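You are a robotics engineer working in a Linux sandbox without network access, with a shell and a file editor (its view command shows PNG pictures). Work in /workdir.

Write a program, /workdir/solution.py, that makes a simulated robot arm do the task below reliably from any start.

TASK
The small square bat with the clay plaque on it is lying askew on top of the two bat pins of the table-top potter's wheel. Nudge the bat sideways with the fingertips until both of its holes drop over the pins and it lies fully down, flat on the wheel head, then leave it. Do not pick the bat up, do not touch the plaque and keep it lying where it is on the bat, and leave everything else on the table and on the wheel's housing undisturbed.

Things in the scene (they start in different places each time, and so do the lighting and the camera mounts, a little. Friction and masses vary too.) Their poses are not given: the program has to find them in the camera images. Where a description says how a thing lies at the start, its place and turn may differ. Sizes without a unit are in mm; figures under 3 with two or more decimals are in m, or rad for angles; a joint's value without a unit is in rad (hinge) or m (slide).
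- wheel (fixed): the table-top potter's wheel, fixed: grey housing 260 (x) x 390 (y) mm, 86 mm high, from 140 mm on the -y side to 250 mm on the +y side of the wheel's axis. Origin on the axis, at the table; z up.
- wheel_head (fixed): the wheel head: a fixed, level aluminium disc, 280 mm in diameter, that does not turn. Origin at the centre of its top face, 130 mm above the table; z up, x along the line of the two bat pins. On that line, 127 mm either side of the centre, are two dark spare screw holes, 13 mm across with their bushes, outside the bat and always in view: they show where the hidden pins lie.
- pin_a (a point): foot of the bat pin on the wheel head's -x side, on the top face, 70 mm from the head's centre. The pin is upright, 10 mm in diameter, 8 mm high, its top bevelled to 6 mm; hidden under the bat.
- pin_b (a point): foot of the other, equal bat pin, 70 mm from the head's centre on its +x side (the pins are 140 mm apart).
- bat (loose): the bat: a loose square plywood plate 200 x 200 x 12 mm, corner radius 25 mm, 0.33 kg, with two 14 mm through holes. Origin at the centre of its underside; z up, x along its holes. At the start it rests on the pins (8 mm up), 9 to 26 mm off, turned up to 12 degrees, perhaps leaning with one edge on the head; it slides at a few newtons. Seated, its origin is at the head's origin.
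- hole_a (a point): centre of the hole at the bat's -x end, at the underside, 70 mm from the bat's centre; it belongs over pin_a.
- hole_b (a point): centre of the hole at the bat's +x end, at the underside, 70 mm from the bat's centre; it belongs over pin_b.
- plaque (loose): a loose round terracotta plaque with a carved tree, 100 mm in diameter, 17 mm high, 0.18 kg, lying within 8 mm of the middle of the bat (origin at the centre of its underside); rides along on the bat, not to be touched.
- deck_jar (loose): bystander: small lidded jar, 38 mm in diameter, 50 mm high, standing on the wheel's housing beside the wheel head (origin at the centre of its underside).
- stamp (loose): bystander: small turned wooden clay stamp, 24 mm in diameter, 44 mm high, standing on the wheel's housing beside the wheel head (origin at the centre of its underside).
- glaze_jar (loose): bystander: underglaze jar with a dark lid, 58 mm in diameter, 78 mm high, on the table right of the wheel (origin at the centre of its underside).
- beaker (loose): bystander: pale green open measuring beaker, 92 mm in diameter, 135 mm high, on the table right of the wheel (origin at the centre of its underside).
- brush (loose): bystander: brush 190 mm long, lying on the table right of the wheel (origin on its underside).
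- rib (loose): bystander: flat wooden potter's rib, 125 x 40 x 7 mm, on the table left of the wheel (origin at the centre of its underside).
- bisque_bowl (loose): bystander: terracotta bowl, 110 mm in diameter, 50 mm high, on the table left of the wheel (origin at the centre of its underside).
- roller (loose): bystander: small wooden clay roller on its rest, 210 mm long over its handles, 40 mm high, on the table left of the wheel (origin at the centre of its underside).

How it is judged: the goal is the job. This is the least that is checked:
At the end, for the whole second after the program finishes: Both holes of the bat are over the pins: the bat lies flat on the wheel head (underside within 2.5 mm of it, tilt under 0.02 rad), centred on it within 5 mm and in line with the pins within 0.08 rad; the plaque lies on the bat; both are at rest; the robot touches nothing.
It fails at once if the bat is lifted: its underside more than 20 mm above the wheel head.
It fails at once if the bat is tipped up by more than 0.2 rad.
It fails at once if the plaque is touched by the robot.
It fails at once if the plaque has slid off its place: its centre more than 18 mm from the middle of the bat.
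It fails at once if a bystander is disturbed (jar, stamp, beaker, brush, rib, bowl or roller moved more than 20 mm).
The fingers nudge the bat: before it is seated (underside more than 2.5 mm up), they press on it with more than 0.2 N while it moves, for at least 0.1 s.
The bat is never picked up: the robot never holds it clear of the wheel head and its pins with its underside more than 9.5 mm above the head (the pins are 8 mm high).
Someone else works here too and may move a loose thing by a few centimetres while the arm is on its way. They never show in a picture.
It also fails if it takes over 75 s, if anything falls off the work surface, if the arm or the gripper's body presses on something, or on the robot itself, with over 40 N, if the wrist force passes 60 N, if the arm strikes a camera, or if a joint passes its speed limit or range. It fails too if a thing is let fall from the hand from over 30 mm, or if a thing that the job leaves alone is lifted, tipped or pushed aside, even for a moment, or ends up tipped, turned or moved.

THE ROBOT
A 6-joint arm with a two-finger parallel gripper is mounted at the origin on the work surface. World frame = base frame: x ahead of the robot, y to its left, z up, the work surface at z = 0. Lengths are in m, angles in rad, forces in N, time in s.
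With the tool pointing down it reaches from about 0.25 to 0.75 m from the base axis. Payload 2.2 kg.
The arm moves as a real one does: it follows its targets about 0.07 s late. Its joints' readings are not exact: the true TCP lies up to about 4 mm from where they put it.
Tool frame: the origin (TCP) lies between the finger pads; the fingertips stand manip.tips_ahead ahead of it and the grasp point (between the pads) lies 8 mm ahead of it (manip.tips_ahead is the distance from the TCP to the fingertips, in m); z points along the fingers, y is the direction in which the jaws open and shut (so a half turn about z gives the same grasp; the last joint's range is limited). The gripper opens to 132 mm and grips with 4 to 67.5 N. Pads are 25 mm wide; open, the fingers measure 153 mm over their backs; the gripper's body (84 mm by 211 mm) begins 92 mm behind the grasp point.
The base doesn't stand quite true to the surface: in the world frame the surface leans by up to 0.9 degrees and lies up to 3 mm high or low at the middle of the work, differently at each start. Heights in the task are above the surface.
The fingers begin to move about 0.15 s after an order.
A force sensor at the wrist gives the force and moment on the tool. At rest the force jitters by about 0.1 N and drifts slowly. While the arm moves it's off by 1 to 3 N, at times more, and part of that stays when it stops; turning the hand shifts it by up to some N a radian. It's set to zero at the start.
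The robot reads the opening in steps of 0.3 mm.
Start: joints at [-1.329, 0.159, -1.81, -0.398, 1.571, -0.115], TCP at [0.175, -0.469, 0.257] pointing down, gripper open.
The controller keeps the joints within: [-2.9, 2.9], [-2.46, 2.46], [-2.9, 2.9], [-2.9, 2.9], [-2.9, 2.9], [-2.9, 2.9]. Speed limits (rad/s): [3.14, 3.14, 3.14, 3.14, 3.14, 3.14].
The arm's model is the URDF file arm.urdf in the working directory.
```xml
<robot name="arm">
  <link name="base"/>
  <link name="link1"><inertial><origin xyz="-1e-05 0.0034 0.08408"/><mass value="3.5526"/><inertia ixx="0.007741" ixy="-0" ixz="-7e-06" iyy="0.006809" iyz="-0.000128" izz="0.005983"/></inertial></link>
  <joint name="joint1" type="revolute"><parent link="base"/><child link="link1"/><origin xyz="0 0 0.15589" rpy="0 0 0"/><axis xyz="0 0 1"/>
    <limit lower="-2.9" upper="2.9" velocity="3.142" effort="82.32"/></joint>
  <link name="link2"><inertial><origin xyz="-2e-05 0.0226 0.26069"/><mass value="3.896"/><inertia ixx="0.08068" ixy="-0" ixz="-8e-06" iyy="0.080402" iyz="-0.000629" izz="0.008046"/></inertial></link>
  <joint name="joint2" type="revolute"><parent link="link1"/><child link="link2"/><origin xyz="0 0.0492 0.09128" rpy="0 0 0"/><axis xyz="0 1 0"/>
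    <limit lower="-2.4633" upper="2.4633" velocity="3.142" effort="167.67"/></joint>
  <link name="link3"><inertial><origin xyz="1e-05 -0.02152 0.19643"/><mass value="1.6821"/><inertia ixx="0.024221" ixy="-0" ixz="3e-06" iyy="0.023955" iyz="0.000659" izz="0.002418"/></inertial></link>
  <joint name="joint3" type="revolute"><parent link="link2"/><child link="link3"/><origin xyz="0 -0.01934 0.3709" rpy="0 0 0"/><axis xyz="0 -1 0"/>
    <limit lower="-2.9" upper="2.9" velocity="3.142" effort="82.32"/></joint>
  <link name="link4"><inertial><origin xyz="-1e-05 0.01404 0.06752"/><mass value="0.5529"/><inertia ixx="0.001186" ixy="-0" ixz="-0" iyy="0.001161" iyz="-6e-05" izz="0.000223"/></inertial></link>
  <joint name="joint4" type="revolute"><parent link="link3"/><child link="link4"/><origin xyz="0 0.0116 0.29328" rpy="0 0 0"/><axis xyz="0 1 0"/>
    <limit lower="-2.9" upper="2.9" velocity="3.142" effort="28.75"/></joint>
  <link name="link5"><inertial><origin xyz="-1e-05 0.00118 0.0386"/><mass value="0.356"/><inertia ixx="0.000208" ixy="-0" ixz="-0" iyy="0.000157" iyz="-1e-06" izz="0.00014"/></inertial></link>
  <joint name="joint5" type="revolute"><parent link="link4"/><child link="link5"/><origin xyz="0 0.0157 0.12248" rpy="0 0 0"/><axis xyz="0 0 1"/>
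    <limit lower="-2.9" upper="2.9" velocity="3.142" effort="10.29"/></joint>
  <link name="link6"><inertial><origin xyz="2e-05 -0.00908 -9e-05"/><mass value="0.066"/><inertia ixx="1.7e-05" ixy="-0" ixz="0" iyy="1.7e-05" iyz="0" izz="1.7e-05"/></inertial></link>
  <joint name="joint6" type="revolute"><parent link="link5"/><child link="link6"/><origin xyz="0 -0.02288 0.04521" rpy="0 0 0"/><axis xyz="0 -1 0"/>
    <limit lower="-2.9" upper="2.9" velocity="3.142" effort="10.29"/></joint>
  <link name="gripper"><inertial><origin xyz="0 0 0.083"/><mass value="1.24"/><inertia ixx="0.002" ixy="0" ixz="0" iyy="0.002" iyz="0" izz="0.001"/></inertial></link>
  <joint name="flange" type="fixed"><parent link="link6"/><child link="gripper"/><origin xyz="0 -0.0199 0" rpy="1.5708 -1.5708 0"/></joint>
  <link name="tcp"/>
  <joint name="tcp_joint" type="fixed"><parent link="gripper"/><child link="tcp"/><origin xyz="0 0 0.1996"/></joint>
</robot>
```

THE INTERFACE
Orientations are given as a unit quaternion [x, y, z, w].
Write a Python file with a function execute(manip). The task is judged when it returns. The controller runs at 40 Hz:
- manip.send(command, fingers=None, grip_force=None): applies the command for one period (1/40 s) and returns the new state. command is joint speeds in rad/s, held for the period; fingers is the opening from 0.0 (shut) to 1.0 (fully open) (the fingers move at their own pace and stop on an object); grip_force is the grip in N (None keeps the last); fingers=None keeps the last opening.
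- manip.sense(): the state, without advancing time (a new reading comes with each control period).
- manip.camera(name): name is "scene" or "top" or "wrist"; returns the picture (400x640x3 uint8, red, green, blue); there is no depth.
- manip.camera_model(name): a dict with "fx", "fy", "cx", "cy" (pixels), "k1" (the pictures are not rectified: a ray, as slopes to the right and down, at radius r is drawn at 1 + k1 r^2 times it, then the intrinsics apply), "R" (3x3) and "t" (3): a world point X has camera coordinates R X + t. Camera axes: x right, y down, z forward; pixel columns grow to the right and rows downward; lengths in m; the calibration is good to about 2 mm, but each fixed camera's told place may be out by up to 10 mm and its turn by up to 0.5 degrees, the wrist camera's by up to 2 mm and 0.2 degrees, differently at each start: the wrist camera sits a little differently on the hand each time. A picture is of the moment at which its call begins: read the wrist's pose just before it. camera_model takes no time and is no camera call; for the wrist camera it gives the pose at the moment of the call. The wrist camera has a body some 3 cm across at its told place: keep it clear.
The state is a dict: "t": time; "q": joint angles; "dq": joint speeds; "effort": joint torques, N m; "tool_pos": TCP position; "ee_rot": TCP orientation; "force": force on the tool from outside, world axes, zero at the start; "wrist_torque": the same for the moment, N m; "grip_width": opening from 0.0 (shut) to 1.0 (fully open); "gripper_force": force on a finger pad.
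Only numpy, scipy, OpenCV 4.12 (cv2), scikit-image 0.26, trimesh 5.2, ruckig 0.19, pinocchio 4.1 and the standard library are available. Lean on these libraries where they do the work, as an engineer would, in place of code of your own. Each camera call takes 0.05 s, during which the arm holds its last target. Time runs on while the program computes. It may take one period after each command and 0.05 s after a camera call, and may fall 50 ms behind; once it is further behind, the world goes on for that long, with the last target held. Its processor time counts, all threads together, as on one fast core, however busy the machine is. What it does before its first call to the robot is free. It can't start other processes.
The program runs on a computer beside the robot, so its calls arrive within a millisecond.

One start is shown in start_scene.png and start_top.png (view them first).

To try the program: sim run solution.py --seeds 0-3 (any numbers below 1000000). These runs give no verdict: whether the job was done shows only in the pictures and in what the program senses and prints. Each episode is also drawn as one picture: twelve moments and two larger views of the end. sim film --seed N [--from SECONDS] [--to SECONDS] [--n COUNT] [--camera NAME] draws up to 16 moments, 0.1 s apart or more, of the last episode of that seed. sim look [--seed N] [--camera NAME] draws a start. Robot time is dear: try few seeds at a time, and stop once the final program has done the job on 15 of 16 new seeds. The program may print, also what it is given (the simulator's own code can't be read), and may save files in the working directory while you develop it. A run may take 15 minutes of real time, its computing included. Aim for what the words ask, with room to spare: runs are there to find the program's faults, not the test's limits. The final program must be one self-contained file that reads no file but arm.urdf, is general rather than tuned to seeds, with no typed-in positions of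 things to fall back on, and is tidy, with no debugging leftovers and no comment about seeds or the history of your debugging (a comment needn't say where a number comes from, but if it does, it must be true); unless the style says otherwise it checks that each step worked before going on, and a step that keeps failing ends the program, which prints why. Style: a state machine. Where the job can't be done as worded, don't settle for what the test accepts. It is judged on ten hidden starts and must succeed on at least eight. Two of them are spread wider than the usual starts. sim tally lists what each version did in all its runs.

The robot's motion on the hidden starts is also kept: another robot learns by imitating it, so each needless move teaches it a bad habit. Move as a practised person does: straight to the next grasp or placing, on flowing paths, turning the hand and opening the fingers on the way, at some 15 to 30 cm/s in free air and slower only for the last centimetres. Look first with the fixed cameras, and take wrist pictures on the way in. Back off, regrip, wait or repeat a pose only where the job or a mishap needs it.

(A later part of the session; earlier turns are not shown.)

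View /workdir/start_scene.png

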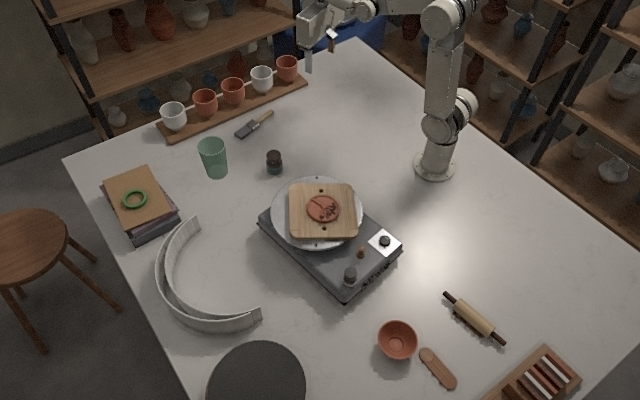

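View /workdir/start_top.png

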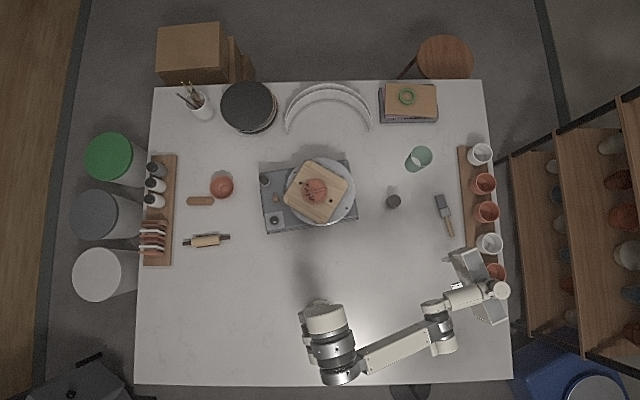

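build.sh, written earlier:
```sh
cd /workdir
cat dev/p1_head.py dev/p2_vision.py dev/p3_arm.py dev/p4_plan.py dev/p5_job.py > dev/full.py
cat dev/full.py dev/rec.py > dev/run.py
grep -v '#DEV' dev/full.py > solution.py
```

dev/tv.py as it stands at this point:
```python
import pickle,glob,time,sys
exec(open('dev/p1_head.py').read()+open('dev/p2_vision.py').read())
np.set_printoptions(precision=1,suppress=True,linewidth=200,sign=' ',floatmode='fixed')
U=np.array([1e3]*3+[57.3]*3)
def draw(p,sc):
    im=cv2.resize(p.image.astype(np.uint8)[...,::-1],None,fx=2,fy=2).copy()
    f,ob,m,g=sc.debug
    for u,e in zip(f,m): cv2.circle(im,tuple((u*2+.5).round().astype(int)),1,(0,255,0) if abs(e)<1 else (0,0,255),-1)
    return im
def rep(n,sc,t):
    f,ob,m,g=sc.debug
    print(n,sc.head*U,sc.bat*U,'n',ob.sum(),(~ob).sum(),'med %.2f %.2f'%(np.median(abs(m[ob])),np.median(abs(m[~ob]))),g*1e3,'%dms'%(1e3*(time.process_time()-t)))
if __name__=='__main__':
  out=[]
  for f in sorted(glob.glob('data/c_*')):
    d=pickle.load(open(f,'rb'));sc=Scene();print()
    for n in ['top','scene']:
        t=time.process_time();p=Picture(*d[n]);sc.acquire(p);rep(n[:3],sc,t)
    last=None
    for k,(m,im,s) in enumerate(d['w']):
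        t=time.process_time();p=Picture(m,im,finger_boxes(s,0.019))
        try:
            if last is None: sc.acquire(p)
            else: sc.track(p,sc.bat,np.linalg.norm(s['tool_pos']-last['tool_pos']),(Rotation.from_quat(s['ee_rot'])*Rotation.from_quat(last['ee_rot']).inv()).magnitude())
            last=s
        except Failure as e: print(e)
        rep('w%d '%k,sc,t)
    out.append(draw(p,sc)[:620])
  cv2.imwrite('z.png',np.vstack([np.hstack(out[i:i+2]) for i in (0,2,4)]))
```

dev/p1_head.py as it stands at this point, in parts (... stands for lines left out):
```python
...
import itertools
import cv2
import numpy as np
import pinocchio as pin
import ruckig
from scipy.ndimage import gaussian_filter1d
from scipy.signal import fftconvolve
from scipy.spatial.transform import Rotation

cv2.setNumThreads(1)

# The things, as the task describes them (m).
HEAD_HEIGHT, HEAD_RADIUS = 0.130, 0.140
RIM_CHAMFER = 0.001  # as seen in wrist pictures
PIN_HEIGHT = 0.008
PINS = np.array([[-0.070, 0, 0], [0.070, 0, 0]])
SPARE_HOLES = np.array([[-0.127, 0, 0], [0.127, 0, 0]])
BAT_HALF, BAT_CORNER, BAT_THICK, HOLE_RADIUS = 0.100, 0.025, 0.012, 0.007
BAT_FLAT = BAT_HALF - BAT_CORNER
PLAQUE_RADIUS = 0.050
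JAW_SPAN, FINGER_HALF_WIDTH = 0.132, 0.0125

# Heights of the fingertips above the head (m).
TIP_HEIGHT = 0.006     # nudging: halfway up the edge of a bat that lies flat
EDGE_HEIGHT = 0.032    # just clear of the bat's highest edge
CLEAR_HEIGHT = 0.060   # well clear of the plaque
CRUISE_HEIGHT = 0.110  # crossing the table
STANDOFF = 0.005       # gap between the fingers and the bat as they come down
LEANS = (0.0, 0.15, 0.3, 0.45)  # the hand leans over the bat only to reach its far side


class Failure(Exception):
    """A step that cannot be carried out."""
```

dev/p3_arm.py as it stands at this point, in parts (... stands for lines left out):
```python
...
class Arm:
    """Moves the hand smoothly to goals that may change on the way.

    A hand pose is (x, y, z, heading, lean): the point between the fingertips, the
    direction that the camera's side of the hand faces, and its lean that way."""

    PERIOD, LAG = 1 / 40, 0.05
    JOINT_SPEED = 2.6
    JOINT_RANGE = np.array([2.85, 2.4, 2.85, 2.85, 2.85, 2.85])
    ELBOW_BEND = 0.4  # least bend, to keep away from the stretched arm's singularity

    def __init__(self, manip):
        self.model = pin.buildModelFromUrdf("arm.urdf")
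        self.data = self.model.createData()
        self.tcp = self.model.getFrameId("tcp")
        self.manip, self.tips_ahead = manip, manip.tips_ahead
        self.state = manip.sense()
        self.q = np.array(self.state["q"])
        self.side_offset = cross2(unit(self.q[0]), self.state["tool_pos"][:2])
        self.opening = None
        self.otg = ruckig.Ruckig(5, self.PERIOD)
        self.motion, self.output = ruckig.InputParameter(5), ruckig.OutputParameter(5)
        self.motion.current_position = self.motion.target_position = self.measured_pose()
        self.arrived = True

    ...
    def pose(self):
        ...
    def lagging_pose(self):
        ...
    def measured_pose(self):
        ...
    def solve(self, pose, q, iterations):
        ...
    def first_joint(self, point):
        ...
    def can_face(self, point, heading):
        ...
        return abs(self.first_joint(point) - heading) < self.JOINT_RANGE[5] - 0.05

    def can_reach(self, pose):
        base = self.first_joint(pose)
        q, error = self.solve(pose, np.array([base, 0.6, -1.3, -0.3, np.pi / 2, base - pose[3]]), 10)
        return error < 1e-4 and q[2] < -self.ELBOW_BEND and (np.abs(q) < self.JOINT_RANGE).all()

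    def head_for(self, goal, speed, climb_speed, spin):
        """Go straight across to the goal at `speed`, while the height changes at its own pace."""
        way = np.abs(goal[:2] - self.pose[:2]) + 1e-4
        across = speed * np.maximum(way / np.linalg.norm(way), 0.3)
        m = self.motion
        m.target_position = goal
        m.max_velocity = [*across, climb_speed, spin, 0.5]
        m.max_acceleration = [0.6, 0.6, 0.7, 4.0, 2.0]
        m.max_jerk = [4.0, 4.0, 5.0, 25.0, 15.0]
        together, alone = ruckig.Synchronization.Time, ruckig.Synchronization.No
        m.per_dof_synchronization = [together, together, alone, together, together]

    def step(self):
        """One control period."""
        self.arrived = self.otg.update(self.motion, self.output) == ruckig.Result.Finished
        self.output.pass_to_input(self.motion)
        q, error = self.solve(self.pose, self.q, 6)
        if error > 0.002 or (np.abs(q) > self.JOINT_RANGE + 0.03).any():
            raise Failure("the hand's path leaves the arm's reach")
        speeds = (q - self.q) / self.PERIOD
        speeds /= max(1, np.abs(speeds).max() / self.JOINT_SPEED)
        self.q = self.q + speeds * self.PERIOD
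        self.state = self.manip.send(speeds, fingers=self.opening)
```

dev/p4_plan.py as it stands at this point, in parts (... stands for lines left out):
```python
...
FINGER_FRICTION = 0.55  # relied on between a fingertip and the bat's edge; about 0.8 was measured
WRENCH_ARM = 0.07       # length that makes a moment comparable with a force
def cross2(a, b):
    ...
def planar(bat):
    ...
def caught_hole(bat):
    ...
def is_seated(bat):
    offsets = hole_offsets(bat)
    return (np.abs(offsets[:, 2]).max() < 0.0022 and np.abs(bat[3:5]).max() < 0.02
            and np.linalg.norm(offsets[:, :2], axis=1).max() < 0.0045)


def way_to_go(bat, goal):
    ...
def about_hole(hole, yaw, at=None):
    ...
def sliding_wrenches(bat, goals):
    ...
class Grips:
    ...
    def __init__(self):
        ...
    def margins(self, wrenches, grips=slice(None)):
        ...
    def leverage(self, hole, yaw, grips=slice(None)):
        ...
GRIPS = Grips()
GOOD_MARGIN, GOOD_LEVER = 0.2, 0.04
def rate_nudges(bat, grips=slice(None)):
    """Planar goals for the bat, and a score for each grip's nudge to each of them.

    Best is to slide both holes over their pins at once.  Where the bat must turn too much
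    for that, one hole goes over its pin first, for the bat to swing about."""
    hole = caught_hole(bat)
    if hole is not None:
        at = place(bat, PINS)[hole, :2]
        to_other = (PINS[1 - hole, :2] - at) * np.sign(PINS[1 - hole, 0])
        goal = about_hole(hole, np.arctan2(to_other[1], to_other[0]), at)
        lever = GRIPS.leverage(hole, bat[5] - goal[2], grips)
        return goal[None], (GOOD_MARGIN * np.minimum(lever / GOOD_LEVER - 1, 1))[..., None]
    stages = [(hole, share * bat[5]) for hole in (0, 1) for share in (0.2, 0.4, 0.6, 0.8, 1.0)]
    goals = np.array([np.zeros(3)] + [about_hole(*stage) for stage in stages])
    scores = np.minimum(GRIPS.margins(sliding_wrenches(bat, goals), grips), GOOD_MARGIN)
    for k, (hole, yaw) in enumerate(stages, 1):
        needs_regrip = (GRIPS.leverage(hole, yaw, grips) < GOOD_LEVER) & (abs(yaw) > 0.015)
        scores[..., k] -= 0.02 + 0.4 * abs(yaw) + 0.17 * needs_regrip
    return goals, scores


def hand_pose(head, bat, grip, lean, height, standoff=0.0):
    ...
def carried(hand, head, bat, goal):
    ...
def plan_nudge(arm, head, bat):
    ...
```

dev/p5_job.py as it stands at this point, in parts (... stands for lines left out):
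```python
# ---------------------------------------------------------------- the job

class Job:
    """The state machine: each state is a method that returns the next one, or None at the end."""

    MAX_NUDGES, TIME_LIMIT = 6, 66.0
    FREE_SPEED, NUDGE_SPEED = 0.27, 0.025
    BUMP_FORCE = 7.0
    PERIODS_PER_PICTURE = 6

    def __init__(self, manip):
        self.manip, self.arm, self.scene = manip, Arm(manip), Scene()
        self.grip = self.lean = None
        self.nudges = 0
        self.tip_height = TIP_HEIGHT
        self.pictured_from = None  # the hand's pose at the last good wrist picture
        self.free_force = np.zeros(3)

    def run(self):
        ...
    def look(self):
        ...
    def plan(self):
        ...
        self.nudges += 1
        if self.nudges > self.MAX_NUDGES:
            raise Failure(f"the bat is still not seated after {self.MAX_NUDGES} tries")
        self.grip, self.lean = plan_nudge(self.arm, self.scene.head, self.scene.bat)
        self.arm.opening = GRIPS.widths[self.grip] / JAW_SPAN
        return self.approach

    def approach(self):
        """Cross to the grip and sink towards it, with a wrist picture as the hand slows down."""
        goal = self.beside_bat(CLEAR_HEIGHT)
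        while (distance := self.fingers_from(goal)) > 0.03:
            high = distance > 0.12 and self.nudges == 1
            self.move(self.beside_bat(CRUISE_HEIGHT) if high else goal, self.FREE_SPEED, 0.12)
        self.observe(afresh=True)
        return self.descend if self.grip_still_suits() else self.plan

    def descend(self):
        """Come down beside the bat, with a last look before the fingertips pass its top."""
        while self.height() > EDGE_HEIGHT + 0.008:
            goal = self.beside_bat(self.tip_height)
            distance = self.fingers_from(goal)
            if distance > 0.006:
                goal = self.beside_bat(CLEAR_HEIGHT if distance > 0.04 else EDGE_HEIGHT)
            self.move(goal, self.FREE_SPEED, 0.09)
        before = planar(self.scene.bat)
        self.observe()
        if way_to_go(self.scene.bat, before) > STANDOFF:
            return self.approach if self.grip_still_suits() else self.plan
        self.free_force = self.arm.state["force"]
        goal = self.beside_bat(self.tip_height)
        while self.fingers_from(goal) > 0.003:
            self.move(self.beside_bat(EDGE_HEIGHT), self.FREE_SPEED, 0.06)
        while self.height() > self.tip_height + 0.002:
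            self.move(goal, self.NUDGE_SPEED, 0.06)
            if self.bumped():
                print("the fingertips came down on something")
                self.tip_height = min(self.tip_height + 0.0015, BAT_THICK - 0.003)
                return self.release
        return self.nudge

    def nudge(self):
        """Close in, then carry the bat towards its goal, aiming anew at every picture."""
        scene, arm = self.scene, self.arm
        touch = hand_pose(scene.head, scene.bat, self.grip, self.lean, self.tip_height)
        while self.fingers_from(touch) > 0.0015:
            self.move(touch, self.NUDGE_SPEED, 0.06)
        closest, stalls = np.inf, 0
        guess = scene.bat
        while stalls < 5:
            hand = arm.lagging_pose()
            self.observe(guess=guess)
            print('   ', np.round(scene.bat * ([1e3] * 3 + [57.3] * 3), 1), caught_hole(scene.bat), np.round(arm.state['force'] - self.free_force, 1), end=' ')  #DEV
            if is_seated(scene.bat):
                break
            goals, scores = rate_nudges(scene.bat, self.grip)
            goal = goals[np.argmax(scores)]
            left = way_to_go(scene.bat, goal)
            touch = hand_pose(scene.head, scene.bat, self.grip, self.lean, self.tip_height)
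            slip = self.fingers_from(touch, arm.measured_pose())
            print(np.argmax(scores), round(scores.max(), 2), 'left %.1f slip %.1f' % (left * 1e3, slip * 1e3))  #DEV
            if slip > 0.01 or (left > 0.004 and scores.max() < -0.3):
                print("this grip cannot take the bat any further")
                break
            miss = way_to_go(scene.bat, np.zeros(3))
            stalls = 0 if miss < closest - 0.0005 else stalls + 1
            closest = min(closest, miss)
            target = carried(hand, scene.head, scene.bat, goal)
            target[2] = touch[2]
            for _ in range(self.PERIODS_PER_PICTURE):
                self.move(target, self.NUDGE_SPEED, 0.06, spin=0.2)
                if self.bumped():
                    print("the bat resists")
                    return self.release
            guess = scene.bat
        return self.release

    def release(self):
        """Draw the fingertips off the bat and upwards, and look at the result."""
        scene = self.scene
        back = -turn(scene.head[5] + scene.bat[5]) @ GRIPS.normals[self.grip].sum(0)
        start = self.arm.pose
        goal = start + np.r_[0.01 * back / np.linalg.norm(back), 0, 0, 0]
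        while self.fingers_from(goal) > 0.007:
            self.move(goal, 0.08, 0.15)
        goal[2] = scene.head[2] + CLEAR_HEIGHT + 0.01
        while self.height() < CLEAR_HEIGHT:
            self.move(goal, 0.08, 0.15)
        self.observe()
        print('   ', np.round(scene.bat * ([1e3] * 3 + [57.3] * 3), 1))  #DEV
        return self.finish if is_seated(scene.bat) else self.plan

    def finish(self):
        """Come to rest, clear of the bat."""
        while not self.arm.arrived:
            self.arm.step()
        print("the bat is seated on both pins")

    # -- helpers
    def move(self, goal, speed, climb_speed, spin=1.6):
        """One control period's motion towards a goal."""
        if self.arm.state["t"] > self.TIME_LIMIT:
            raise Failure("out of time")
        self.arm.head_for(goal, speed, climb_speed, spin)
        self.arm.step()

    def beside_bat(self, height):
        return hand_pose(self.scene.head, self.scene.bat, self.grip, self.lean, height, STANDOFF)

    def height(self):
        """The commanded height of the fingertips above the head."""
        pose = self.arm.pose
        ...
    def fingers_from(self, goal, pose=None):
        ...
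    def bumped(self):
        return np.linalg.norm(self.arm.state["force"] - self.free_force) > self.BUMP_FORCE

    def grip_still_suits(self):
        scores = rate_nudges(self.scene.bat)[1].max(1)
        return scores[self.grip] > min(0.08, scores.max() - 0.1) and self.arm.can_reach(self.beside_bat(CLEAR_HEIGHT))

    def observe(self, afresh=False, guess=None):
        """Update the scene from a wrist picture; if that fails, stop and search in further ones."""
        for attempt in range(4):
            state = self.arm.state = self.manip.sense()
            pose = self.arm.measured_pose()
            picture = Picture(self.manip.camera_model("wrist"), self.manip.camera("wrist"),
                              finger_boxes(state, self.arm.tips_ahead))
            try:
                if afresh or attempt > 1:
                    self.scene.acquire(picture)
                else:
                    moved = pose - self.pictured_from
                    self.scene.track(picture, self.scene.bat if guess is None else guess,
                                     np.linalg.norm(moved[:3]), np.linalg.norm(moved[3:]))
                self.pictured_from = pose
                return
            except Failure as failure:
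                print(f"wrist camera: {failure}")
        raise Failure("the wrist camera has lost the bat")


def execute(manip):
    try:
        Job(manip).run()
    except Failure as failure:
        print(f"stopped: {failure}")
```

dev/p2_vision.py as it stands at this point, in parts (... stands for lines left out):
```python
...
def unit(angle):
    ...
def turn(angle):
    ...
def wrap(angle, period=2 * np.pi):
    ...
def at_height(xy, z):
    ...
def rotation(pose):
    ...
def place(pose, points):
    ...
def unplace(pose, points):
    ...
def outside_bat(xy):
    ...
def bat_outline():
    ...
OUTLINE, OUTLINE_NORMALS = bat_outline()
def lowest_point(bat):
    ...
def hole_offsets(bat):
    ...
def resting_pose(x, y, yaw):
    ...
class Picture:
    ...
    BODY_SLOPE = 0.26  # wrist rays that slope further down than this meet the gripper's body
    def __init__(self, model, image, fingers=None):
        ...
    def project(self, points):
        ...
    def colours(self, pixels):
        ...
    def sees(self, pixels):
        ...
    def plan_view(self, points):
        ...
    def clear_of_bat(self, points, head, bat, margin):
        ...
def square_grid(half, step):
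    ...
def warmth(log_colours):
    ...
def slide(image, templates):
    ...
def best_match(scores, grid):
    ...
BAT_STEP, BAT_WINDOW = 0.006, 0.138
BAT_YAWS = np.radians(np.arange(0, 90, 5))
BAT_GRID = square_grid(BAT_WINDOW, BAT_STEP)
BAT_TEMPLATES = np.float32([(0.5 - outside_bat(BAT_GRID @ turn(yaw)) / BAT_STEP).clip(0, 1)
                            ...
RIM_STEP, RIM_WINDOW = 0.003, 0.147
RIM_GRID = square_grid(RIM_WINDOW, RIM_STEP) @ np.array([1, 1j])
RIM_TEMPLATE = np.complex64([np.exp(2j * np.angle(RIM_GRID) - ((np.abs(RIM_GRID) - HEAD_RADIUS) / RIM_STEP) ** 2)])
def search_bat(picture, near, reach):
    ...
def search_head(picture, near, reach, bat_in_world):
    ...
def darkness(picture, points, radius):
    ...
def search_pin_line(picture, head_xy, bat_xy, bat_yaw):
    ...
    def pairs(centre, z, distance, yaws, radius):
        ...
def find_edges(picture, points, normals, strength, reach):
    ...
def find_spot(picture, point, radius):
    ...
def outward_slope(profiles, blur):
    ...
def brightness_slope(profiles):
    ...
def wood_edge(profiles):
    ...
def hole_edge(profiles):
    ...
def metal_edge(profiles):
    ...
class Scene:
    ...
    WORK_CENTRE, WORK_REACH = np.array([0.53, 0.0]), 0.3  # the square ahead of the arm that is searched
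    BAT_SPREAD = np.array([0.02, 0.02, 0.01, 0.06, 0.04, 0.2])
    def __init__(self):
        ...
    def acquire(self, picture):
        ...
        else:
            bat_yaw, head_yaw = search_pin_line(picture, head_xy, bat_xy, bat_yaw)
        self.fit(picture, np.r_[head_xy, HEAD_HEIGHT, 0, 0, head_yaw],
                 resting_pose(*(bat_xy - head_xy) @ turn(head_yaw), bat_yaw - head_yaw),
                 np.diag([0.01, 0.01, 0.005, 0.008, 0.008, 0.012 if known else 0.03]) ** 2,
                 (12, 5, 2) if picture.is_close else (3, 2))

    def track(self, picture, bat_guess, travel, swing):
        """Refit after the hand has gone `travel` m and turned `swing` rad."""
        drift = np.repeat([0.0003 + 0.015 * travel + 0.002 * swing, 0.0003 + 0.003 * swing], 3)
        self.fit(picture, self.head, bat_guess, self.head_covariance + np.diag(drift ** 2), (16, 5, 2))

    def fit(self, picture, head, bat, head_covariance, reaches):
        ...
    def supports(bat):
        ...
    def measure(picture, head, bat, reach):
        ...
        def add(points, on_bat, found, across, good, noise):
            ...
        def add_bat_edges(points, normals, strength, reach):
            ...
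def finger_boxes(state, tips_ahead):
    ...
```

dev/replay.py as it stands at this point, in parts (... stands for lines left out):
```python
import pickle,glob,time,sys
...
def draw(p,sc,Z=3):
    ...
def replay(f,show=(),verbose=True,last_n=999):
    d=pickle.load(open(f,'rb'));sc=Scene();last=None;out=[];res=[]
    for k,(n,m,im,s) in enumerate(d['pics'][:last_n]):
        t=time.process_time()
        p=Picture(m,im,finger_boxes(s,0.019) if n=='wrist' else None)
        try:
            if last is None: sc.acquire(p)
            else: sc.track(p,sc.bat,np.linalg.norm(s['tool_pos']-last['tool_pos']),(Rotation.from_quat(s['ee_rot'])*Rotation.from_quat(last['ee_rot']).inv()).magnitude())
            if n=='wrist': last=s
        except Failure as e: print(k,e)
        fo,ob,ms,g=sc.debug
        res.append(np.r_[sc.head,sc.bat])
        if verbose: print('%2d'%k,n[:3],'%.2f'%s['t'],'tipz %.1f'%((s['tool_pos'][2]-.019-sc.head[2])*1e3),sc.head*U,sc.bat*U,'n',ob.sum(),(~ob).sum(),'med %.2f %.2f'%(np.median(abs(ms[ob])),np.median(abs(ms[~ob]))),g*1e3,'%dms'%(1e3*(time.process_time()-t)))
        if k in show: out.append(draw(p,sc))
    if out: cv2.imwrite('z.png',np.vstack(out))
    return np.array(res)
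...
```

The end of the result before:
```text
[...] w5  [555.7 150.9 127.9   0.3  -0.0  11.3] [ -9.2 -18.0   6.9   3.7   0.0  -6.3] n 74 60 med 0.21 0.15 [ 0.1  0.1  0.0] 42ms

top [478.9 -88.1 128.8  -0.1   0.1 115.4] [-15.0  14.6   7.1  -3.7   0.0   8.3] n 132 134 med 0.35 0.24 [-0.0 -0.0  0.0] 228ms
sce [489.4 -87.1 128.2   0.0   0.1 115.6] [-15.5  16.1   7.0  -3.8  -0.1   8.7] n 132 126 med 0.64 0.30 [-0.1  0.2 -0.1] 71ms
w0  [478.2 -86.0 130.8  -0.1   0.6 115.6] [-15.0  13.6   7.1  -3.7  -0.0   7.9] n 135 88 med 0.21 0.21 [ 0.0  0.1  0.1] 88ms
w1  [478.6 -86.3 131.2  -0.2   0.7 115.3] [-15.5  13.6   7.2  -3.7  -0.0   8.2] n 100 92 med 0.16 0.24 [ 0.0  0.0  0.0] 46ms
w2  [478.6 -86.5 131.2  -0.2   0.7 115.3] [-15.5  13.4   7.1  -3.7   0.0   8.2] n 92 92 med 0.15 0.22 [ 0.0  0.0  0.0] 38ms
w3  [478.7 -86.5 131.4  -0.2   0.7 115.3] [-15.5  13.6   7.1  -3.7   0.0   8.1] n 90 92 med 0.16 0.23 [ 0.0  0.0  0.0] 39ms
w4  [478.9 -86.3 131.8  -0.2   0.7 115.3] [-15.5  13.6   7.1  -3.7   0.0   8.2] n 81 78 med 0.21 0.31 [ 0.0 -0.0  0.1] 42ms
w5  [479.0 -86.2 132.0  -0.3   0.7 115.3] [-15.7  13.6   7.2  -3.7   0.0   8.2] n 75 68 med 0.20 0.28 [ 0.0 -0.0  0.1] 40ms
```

```bash
cd /workdir; python3 dev/replay.py 8245 4 8 | cut -c1-125; python3 - <<'E'
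import pickle,glob,numpy as np
np.set_printoptions(precision=1,suppress=True)
d=pickle.load(open(glob.glob('data/r_*8245*')[0],'rb'))
for c,s in d['log']:
    if 4.9<s['t']<5.9: print('%.2f'%s['t'],s['tool_pos']*1e3,s['force'],s['grip_width']*132)
E
```

View /workdir/z.png

```text
 0 top 0.00 tipz 109.3 [535.3 -49.5 128.3   0.0  -0.1  61.6] [-15.3  14.2   7.0  -4.0  -0.0   0.6] n 132 136 med 0.15 0.23 [-
 1 sce 0.18 tipz 113.0 [537.6 -42.8 124.6   0.3  -0.3  62.1] [-16.6  14.5   6.9  -4.0  -0.1   0.5] n 132 113 med 0.33 0.23 [-
 2 wri 2.31 tipz 94.3 [533.4 -43.8 126.3   0.2  -0.5  61.7] [-15.5  14.3   7.0  -4.1  -0.0   0.8] n 103 64 med 0.18 0.14 [ 0.
 3 wri 2.86 tipz 46.9 [533.6 -44.1 126.7   0.2  -0.7  61.8] [-15.3  14.5   7.0  -4.1  -0.1   0.7] n 103 55 med 0.22 0.24 [-0.
 4 wri 3.81 tipz 5.0 [533.2 -43.9 126.6   0.2  -0.7  61.8] [-15.2  14.3   7.1  -4.0  -0.0   0.6] n 85 45 med 0.29 0.40 [ 0.1 
 5 wri 4.01 tipz 6.5 [533.3 -43.9 126.6   0.2  -0.7  61.8] [-14.6  13.4   7.1  -4.0   0.0  -0.1] n 88 46 med 0.28 0.37 [ 0.1 
 6 wri 4.21 tipz 6.5 [533.2 -44.2 126.8   0.3  -0.7  61.9] [-12.9  11.6   7.2  -4.1   0.0  -1.6] n 87 48 med 0.21 0.51 [ 0.1 
 7 wri 4.41 tipz 6.6 [533.3 -44.1 126.8   0.3  -0.7  61.9] [-12.0   9.6   7.4  -4.2   0.0  -2.8] n 82 47 med 0.17 0.37 [ 0.1 
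 8 wri 4.61 tipz 6.7 [533.5 -43.9 126.6   0.3  -0.7  61.9] [-10.3   6.9   7.6  -4.2  -0.0  -3.1] n 83 51 med 0.17 0.42 [ 0.1 
 9 wri 4.81 tipz 6.9 [533.5 -43.9 126.6   0.2  -0.7  61.9] [-7.6  4.1  7.9 -4.3 -0.0 -2.8] n 83 44 med 0.16 0.36 [ 0.2  0.2] 
10 wri 5.01 tipz 7.0 [533.3 -44.1 126.5   0.3  -0.7  61.9] [-4.6  1.3  8.2 -4.4 -0.1 -2.5] n 83 45 med 0.16 0.32 [] 52ms
11 wri 5.21 tipz 6.8 [533.1 -44.2 126.6   0.3  -0.7  61.9] [ 1.6 -0.9  0.7 -0.1  0.2 -0.2] n 87 47 med 0.16 0.52 [] 55ms
12 wri 6.08 tipz 50.8 [533.0 -44.2 126.4   0.3  -0.7  61.9] [ 1.8 -1.2  0.3 -0.1 -0.4  0.1] n 103 76 med 0.16 0.39 [] 50ms
4.91 [433.6 -50.  152.6] [-2.3 -0.1  0. ] 127.36264732547596
4.93 [433.9 -49.9 152.6] [-2.4 -0.8  0.2] 127.36264732547596
4.96 [434.2 -49.8 152.5] [-2.7 -0.8  0.4] 127.36264732547596
4.98 [434.7 -49.7 152.5] [-2.7 -0.6  0. ] 127.36264732547596
5.01 [435.3 -49.6 152.6] [-1.9 -0.6  0.1] 127.36264732547596
5.08 [437.  -49.3 152.6] [-0.3 -0.7 -0.3] 127.36264732547596
5.11 [437.2 -49.2 152.6] [-1.1 -1.1 -0.4] 127.36264732547596
5.13 [437.5 -49.1 152.6] [-0.3 -0.6 -0.9] 127.36264732547596
5.16 [437.9 -49.  152.6] [-0.4 -0.4 -0.7] 127.36264732547596
5.18 [438.5 -48.9 152.6] [-0.8  0.1 -0.2] 127.36264732547596
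5.21 [438.9 -48.7 152.4] [-1.1  0.  -2. ] 127.36264732547596
5.28 [439.9 -48.5 152.1] [-6.7 -0.5  2.9] 127.36264732547596
5.31 [440.  -48.4 152.1] [-7.5 -0.8  3.8] 127.36264732547596
5.33 [440.2 -48.3 152. ] [-8.3 -0.4  4.4] 127.36264732547596
5.36 [440.4 -48.3 151.9] [-10.2  -0.7   5.9] 127.36264732547596
5.38 [440.5 -48.2 151.8] [-12.2  -0.7   7.9] 127.36264732547596
5.41 [440.6 -48.2 151.7] [-12.9  -0.1   8.6] 127.36264732547596
5.43 [440.7 -48.2 151.7] [-12.4   0.1   8.5] 127.36264732547596
5.46 [440.7 -48.2 151.7] [-12.1  -0.1   8.4] 127.36264732547596
5.48 [440.7 -48.2 151.7] [-11.4  -0.2   7.9] 127.36264732547596
5.51 [440.7 -48.3 151.7] [-10.7  -0.3   7.4] 127.36264732547596
5.53 [440.6 -48.2 151.7] [-3.5  0.9  3.1] 127.36264732547596
5.56 [440.1 -48.1 151.5] [ 1.  -0.7 -0.4] 127.36264732547596
5.58 [439.3 -47.9 151.4] [ 0.7  0.2 -0.7] 127.36264732547596
5.61 [438.1 -47.8 151.2] [ 0.6 -0.4 -0.4] 127.36264732547596
5.63 [436.8 -47.7 151.2] [ 0.2 -0.2 -0.6] 127.36264732547596
5.66 [435.3 -47.7 151.2] [-0.4 -0.1 -0.6] 127.36264732547596
5.68 [434.  -47.7 151.4] [-1.2  0.  -1.2] 127.36264732547596
5.71 [433.2 -47.9 152.2] [-1.2  0.7 -0.9] 127.36264732547596
5.73 [432.9 -48.1 153.5] [-0.8 -0.2 -0.1] 127.36264732547596
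5.76 [432.4 -48.3 155. ] [ 1.3 -0.5  1.4] 127.36264732547596
5.78 [431.3 -48.3 156.1] [-0.4 -0.5 -1.5] 127.36264732547596
5.81 [430.2 -48.2 157.5] [-1.1 -0.1 -1.4] 127.36264732547596
5.83 [429.6 -48.1 159.4] [-1.2 -0.3 -2.3] 127.36264732547596
5.86 [429.6 -48.1 162. ] [-1.1 -0.2 -2.1] 127.36264732547596
5.88 [430.1 -48.3 165.3] [-1.5  1.2 -1.7] 127.36264732547596
```

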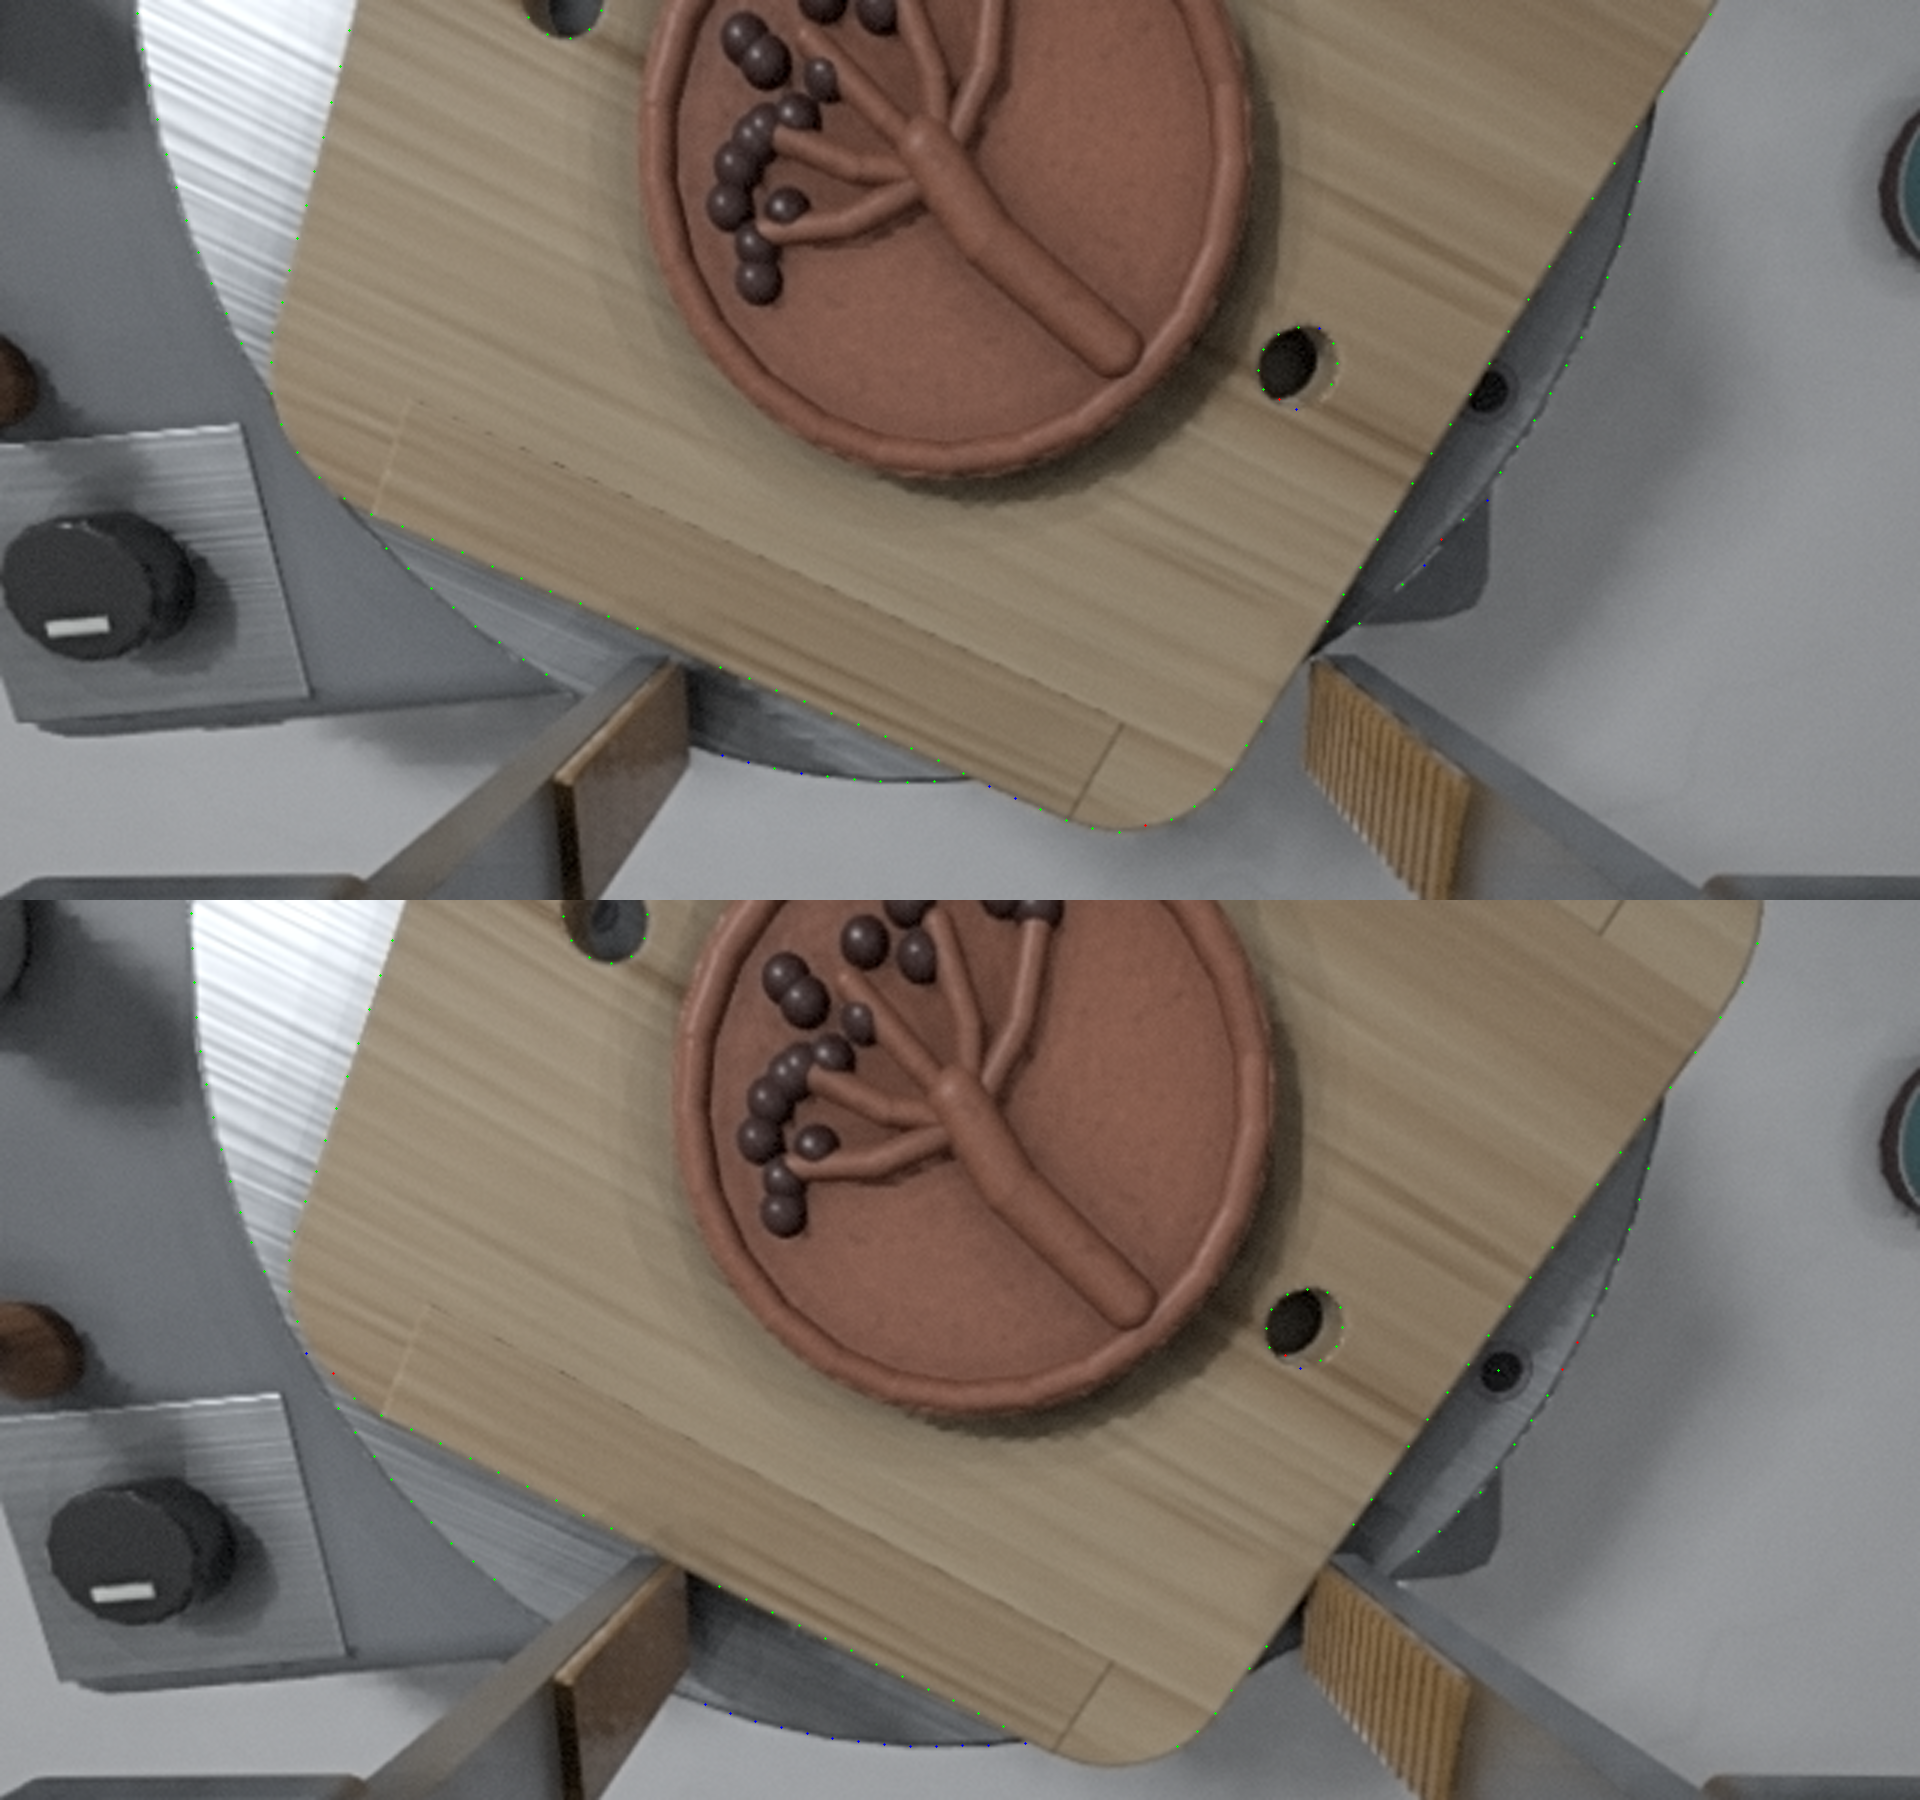

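```bash
cd /workdir; python3 - <<'E'
s=open('dev/p1_head.py').read()
s=s.replace("RIM_CHAMFER = 0.001 ","RIM_CHAMFER = 0.0012 ")
open('dev/p1_head.py','w').write(s)

s=open('dev/p3_arm.py').read()
a=s.index("    def head_for")
s=s[:a]+'''    def head_for(self, goal, speed, climb_speed, spin):
        """Go straight across to the goal at `speed`, while the height changes at its own pace."""
        order = [*goal, speed, climb_speed, spin]
        if order == self.order:
            return
        self.order = order
        way = np.abs(goal[:2] - self.pose[:2]) + 1e-4
        share = np.maximum(way / np.linalg.norm(way), 0.3)
        m = self.motion
        m.target_position = goal
        m.max_velocity = [*(speed * share), climb_speed, spin, 0.5]
        m.max_acceleration = [*(0.3 + 0.25 * share), 0.6, 3.5, 2.0]
        m.max_jerk = [4.0, 4.0, 5.0, 25.0, 15.0]
        together, alone = ruckig.Synchronization.Time, ruckig.Synchronization.No
        m.per_dof_synchronization = [together, together, alone, together, together]

    def step(self):
        """One control period."""
        self.arrived = self.otg.update(self.motion, self.output) == ruckig.Result.Finished
        self.output.pass_to_input(self.motion)
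        q, error = self.solve(self.pose, self.q, 6)
        if error > 0.002 or (np.abs(q) > self.JOINT_RANGE + 0.03).any():
            raise Failure("the hand's path leaves the arm's reach")
        change = q - self.q
        change /= max(1, np.abs(change).max() / (self.JOINT_SPEED * self.PERIOD))
        self.q = self.q + change

        # A joint that turns back would stick until its servo has wound up: lead it for that long.
        sense = np.clip(self.sense + change / 0.0005, -1, 1)
        lead = self.lead * np.exp(-self.PERIOD / self.WIND_UP) + self.STICTION * (sense - self.sense)
        speeds = (change + lead - self.lead) / self.PERIOD
        self.sense, self.lead = sense, lead
        self.state = self.manip.send(speeds, fingers=self.opening)


'''
s=s.replace("    JOINT_SPEED = 2.6\n","    JOINT_SPEED = 2.4\n    STICTION, WIND_UP = np.array([4, 4, 4, 1.6, 1.6, 1.6]) * 1e-3, 0.2  # rad, s\n")
s=s.replace("        self.opening = None\n","        self.opening = self.order = None\n        self.sense, self.lead = np.zeros(6), np.zeros(6)\n")
open('dev/p3_arm.py','w').write(s)

s=open('dev/p4_plan.py').read()
s=s.replace("< 0.0022 and np.abs(bat[3:5]).max() < 0.02\n","< 0.003 and np.abs(bat[3:5]).max() < 0.025\n")
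s=s.replace("(GOOD_MARGIN * np.minimum(lever / GOOD_LEVER - 1, 1))","np.minimum(0.4 * (lever / GOOD_LEVER - 1), GOOD_MARGIN)")
open('dev/p4_plan.py','w').write(s)

s=open('dev/p5_job.py').read()
a=s.index("    def approach"); b=s.index("    def finish")
s=s[:a]+'''    def approach(self):
        """Cross towards the grip, and take a wrist picture as the hand begins to slow and sink."""
        goal = self.beside_bat(CLEAR_HEIGHT)
        above = np.r_[self.arm.pose[:2], goal[2], self.arm.pose[3:]]
        while self.height() < CLEAR_HEIGHT - 0.012:
            self.move(above, self.FREE_SPEED, self.CLIMB_SPEED)
        cruise = np.r_[goal[:2], max(goal[2], self.arm.pose[2]), goal[3:]]
        while (distance := self.fingers_from(goal)) > 0.065:
            self.move(cruise if distance > 0.1 else goal, self.FREE_SPEED, self.SINK_SPEED)
        while not self.glimpse(afresh=True):
            self.move_to(goal)
        return self.descend if self.grip_still_suits() else self.plan

    def descend(self):
        """Come down beside the bat, with a last look while the fingertips are still above it."""
        goal, over_edge = self.beside_bat(self.tip_height), self.beside_bat(EDGE_HEIGHT)
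        over_plaque = self.beside_bat(CLEAR_HEIGHT)
        while (distance := self.fingers_from(goal)) > 0.015 or self.height() > CLEAR_HEIGHT - 0.003:
            self.move(over_plaque if distance > 0.045 else over_edge, self.FREE_SPEED, self.SINK_SPEED)
        before = planar(self.scene.bat)
        while not self.glimpse():
            self.move_to(over_plaque)
        if way_to_go(self.scene.bat, before) > STANDOFF:
            print("the bat has been moved")
            return self.approach if self.grip_still_suits() else self.plan
        goal, over_edge = self.beside_bat(self.tip_height), self.beside_bat(EDGE_HEIGHT)
        while self.fingers_from(goal) > 0.003:
            self.move(over_edge, self.FREE_SPEED, self.SINK_SPEED)
        self.free_force = self.arm.state["force"]
        while self.height() > self.tip_height + 0.002:
            self.move(goal, self.FREE_SPEED, self.SINK_SPEED)
            if self.bumped():
                print("the fingertips came down on something")
                self.tip_height = min(self.tip_height + 0.0015, BAT_THICK - 0.003)
                return self.release
        return self.nudge

    def nudge(self):
        """Close in, then carry the bat towards its goal, aiming anew at every picture."""
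        scene, arm = self.scene, self.arm
        touch = hand_pose(scene.head, scene.bat, self.grip, self.lean, self.tip_height)
        while self.fingers_from(touch) > 0.001:
            self.move(touch, self.NUDGE_SPEED, self.SINK_SPEED)
        stalls = 0
        for _ in range(self.PICTURES_PER_NUDGE):
            hand, before = arm.lagging_pose(), planar(scene.bat)
            if not self.glimpse() or is_seated(scene.bat):
                break
            print('   ', np.round(scene.bat * ([1e3] * 3 + [57.3] * 3), 1), caught_hole(scene.bat), np.round(arm.state['force'] - self.free_force, 1), end=' ')  #DEV
            goals, scores = rate_nudges(scene.bat, self.grip)
            goal = goals[np.argmax(scores)]
            left = way_to_go(scene.bat, goal)
            touch = hand_pose(scene.head, scene.bat, self.grip, self.lean, self.tip_height)
            slip = self.fingers_from(touch, self.pictured_from)
            stalls = stalls + 1 if way_to_go(scene.bat, before) < 0.0005 else 0
            print(np.argmax(scores), round(scores.max(), 2), 'left %.1f slip %.1f dz %.1f' % (left * 1e3, slip * 1e3, (self.pictured_from[2] - touch[2]) * 1e3))  #DEV
            if stalls > 4 or slip > 0.012 or (left > 0.004 and scores.max() < -0.3):
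                print("this grip takes the bat no further")
                break
            target = carried(hand, scene.head, scene.bat, goal)
            target[2] = touch[2]
            speed = np.clip(left / 0.35, 0.01, self.NUDGE_SPEED)
            for _ in range(self.PERIODS_PER_PICTURE):
                self.move(target, speed, self.SINK_SPEED, spin=8 * speed)
                if self.bumped():
                    print("the bat resists")
                    return self.release
        return self.release

    def release(self):
        """Draw the fingertips off the bat and upwards, and look at the result."""
        scene = self.scene
        print('   ', np.round(scene.bat * ([1e3] * 3 + [57.3] * 3), 1))  #DEV
        back = -turn(scene.head[5] + scene.bat[5]) @ GRIPS.normals[self.grip].sum(0)
        goal = self.arm.pose + np.r_[0.012 * back / np.linalg.norm(back), 0, 0, 0]
        while self.fingers_from(goal) > 0.010:
            self.move(goal, self.FREE_SPEED, self.CLIMB_SPEED)
        goal[2] = self.beside_bat(CLEAR_HEIGHT + 0.01)[2]
        while self.height() < CLEAR_HEIGHT:
            self.move(goal, self.FREE_SPEED, self.CLIMB_SPEED)
        while not self.glimpse():
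            self.move_to(goal)
        print('   ', np.round(scene.bat * ([1e3] * 3 + [57.3] * 3), 1))  #DEV
        return self.finish if is_seated(scene.bat) else self.plan

'''+s[b:]
a=s.index("    def observe"); b=s.index("def execute")
s=s[:a]+'''    def glimpse(self, afresh=False):
        """Update the scene from a wrist picture, and say whether that worked."""
        state = self.arm.state = self.manip.sense()
        pose = self.arm.measured_pose()
        picture = Picture(self.manip.camera_model("wrist"), self.manip.camera("wrist"),
                          finger_boxes(state, self.arm.tips_ahead))
        try:
            if afresh or self.misses:
                self.scene.acquire(picture)
            else:
                moved = pose - self.pictured_from
                self.scene.track(picture, np.linalg.norm(moved[:3]), np.linalg.norm(moved[3:]))
        except Failure as failure:
            print(f"wrist camera: {failure}")
            self.misses += 1
            if self.misses > self.MAX_MISSES:
                raise Failure("the wrist camera has lost the bat") from failure
            return False
        self.pictured_from, self.misses = pose, 0
        return True


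'''+s[b:]
s=s.replace('''    def beside_bat(''','''    def move_to(self, goal):
        self.move(goal, self.FREE_SPEED, self.SINK_SPEED)
        while not self.arm.arrived:
            self.move(goal, self.FREE_SPEED, self.SINK_SPEED)

    def beside_bat(''')
s=s.replace("MAX_NUDGES, TIME_LIMIT = 6, 66.0","MAX_NUDGES, MAX_MISSES, TIME_LIMIT = 7, 4, 68.0")
s=s.replace("FREE_SPEED, NUDGE_SPEED = 0.27, 0.025","FREE_SPEED, CLIMB_SPEED, SINK_SPEED, NUDGE_SPEED = 0.27, 0.16, 0.09, 0.03")
s=s.replace("PERIODS_PER_PICTURE = 6","PERIODS_PER_PICTURE, PICTURES_PER_NUDGE = 6, 40")
s=s.replace("self.nudges = 0\n","self.nudges = self.misses = 0\n")
open('dev/p5_job.py','w').write(s)
s=open('dev/p2_vision.py').read()
s=s.replace("picture, bat_guess, travel","picture, travel").replace("self.head, bat_guess,","self.head, self.bat,")
open('dev/p2_vision.py','w').write(s)
s=open('dev/p1_head.py').read()
s=s.replace("CRUISE_HEIGHT = 0.110  # crossing the table\n","")
open('dev/p1_head.py','w').write(s)
E
sed -i 's/sc.track(p,sc.bat,/sc.track(p,/' dev/replay.py dev/tv.py
sh dev/build.sh; sim run dev/run.py --seeds 3-6
```

```text
seed 3: ran (7.37 s, 0.07 s of it while the program computed)
  peaks (forces smoothed over 0.04 s; joint_speed as a share of its limit): {'wrist_N': 2.98, 'joint_speed': 0.22}
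  printed:
     0.00 s  look
     0.00 s  plan
     0.00 s  approach
     2.02 s  descend
     3.54 s  nudge
        [-15.1  14.3   7.1  -4.    0.    0.6] None [-0.1  0.5  0.8] 0 0.2 left 21.4 slip 2.1 dz 0.9
        [-14.6  13.4   7.1  -4.    0.    0. ] None [-1.  -0.1  1. ] 0 0.2 left 19.9 slip 2.1 dz 1.0
        [-12.6  11.2   7.2  -4.1   0.   -0.6] None [-1.4  0.1  1.3] 0 0.2 left 17.3 slip 2.8 dz 0.9
        [-9.8  8.2  7.5 -4.2  0.  -0.5] None [-2.2 -0.2  2.1] 0 0.2 left 13.2 slip 2.9 dz 1.0
        [-6.3  5.1  7.7 -4.3 -0.  -0.4] None [-2.5  0.4  2.5] 0 0.2 left 8.4 slip 3.0 dz 0.9
        [-2.5  2.4  6.9 -3.9  0.2 -0.2] None [-0.5  1.1  1. ] 0 0.2 left 3.6 slip 2.8 dz 0.6
     5.04 s  release
        [ 1.4  0.3 -0.  -0.1 -0.   0.6]
        [ 1.1  0.2 -0.1 -0.1 -0.4  0.6]
     5.77 s  finish
    the bat is seated on both pins
    data/r_1799218587_30165.pkl
seed 4: ran (7.31 s, 0.11 s of it while the program computed)
  peaks (forces smoothed over 0.04 s; joint_speed as a share of its limit): {'wrist_N': 3.08, 'joint_speed': 0.19}
  printed:
     0.00 s  look
     0.00 s  plan
     0.00 s  approach
     2.18 s  descend
     3.88 s  nudge
        [-16.3  -1.4   7.9   4.4   0.   -0.6] None [-0.9 -0.1  0.3] 0 0.2 left 16.4 slip 3.4 dz -0.2
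        [-15.2  -1.6   7.9   4.4   0.   -0.6] None [-1.9 -1.6 -0.8] 0 0.2 left 15.4 slip 1.2 dz 0.9
        [-11.2  -1.2   7.9   4.2   0.   -0.4] None [-1.  -0.9 -1.1] 0 0.2 left 11.4 slip 1.2 dz 1.1
        [-6.4 -0.5  7.9  4.1  0.1 -0.2] None [-1.3 -1.1 -0.5] 0 0.2 left 6.5 slip 1.2 dz 1.2
     4.91 s  release
        [ 0.5 -0.7 -0.1  0.2  0.2 -0.7]
        [ 0.2 -0.5 -0.3 -0.   0.3 -0.6]
     5.71 s  finish
    the bat is seated on both pins
    data/r_1799218588_30165.pkl
seed 5: ran (8.19 s, 0.14 s of it while the program computed)
  peaks (forces smoothed over 0.04 s; joint_speed as a share of its limit): {'wrist_N': 2.98, 'joint_speed': 0.21}
  printed:
     0.00 s  look
     0.00 s  plan
     0.00 s  approach
     2.62 s  descend
     4.14 s  nudge
        [ -9.1 -17.9   6.9   3.7   0.1  -6.2] None [0.7 0.3 1.4] 0 0.2 left 27.2 slip 2.1 dz 0.7
        [ -7.  -17.1   7.    3.7   0.1  -6.7] None [ 0.4 -0.4  0.1] 2 0.16 left 20.1 slip 2.1 dz 0.8
        [ -5.  -14.5   7.1   3.8   0.1  -5.7] None [ 0.2 -0.6  0.2] 3 0.16 left 14.0 slip 2.1 dz 1.1
        [ -2.8 -10.2   7.4   4.1   0.1  -4.8] None [ 1.3 -0.1 -0. ] 3 0.16 left 9.5 slip 2.2 dz 1.0
        [ 0.2 -6.1  5.  -0.2 -2.4 -6. ] 0 [-0.  -1.7  1.6] 0 0.2 left 13.4 slip 7.0 dz 1.0
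        [ 1.3 -3.3  5.1 -0.1 -2.4 -4.5] 0 [ 0.1 -1.9  0.8] 0 0.2 left 8.8 slip 6.7 dz 1.1
        [ 1.5 -1.2  4.9  0.  -2.3 -2.9] 0 [ 0.5 -1.2  1. ] 0 0.2 left 4.7 slip 7.1 dz 0.9
     5.84 s  release
        [ 0.7  1.9  0.3  0.2  0.2 -0.3]
        [ 0.6  1.4  0.9  0.6  0.5 -0.4]
     6.59 s  finish
    the bat is seated on both pins
    data/r_1799218589_30165.pkl
seed 6: ran (7.07 s, 0.05 s of it while the program computed)
  peaks (forces smoothed over 0.04 s; joint_speed as a share of its limit): {'wrist_N': 2.82, 'joint_speed': 0.35}
  printed:
     0.00 s  look
     0.00 s  plan
     0.00 s  approach
     1.73 s  descend
     3.02 s  nudge
        [-14.6  13.8   7.1  -3.6   0.    8. ] None [-0.  -0.2 -0.1] 0 0.2 left 28.1 slip 3.2 dz 0.8
        [-14.5  13.9   7.   -3.6   0.    8. ] None [ 0.3 -0.9 -1. ] 0 0.2 left 28.1 slip 0.4 dz 0.6
        [-13.6  12.5   7.1  -3.7   0.    6.9] None [-0.5 -1.6 -0.8] 0 0.2 left 25.2 slip 1.3 dz 0.9
        [-10.8  10.    7.3  -3.8   0.    5.6] None [-0.5 -1.2 -1.7] 0 0.2 left 20.2 slip 1.3 dz 0.8
        [-7.9  7.4  7.4 -3.9  0.   4.4] None [-0.7 -1.5 -1.5] 0 0.2 left 15.2 slip 1.3 dz 0.8
        [-5.5  5.1  7.4 -3.8 -0.1  3.1] None [-0.7 -1.  -0.5] 0 0.2 left 10.5 slip 1.4 dz 0.8
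        [ 0.1  3.   4.5  0.4 -2.5  2.6] 0 [-0.7 -1.   0.1] 0 0.2 left 6.1 slip 2.2 dz 0.8
     4.72 s  release
        [ 0.7 -1.1 -0.3  0.3  0.4  0.4]
        [ 0.5 -1.  -0.4  0.3  0.3  0.5]
     5.47 s  finish
    the bat is seated on both pins
    data/r_1799218593_30165.pkl
seed 3 drawn, picture: /workdir/pics/film_18_3.png
seed 4 drawn, picture: /workdir/pics/film_18_4.png
seed 5 drawn, picture: /workdir/pics/film_18_5.png
seed 6 drawn, picture: /workdir/pics/film_18_6.png
4 run
```

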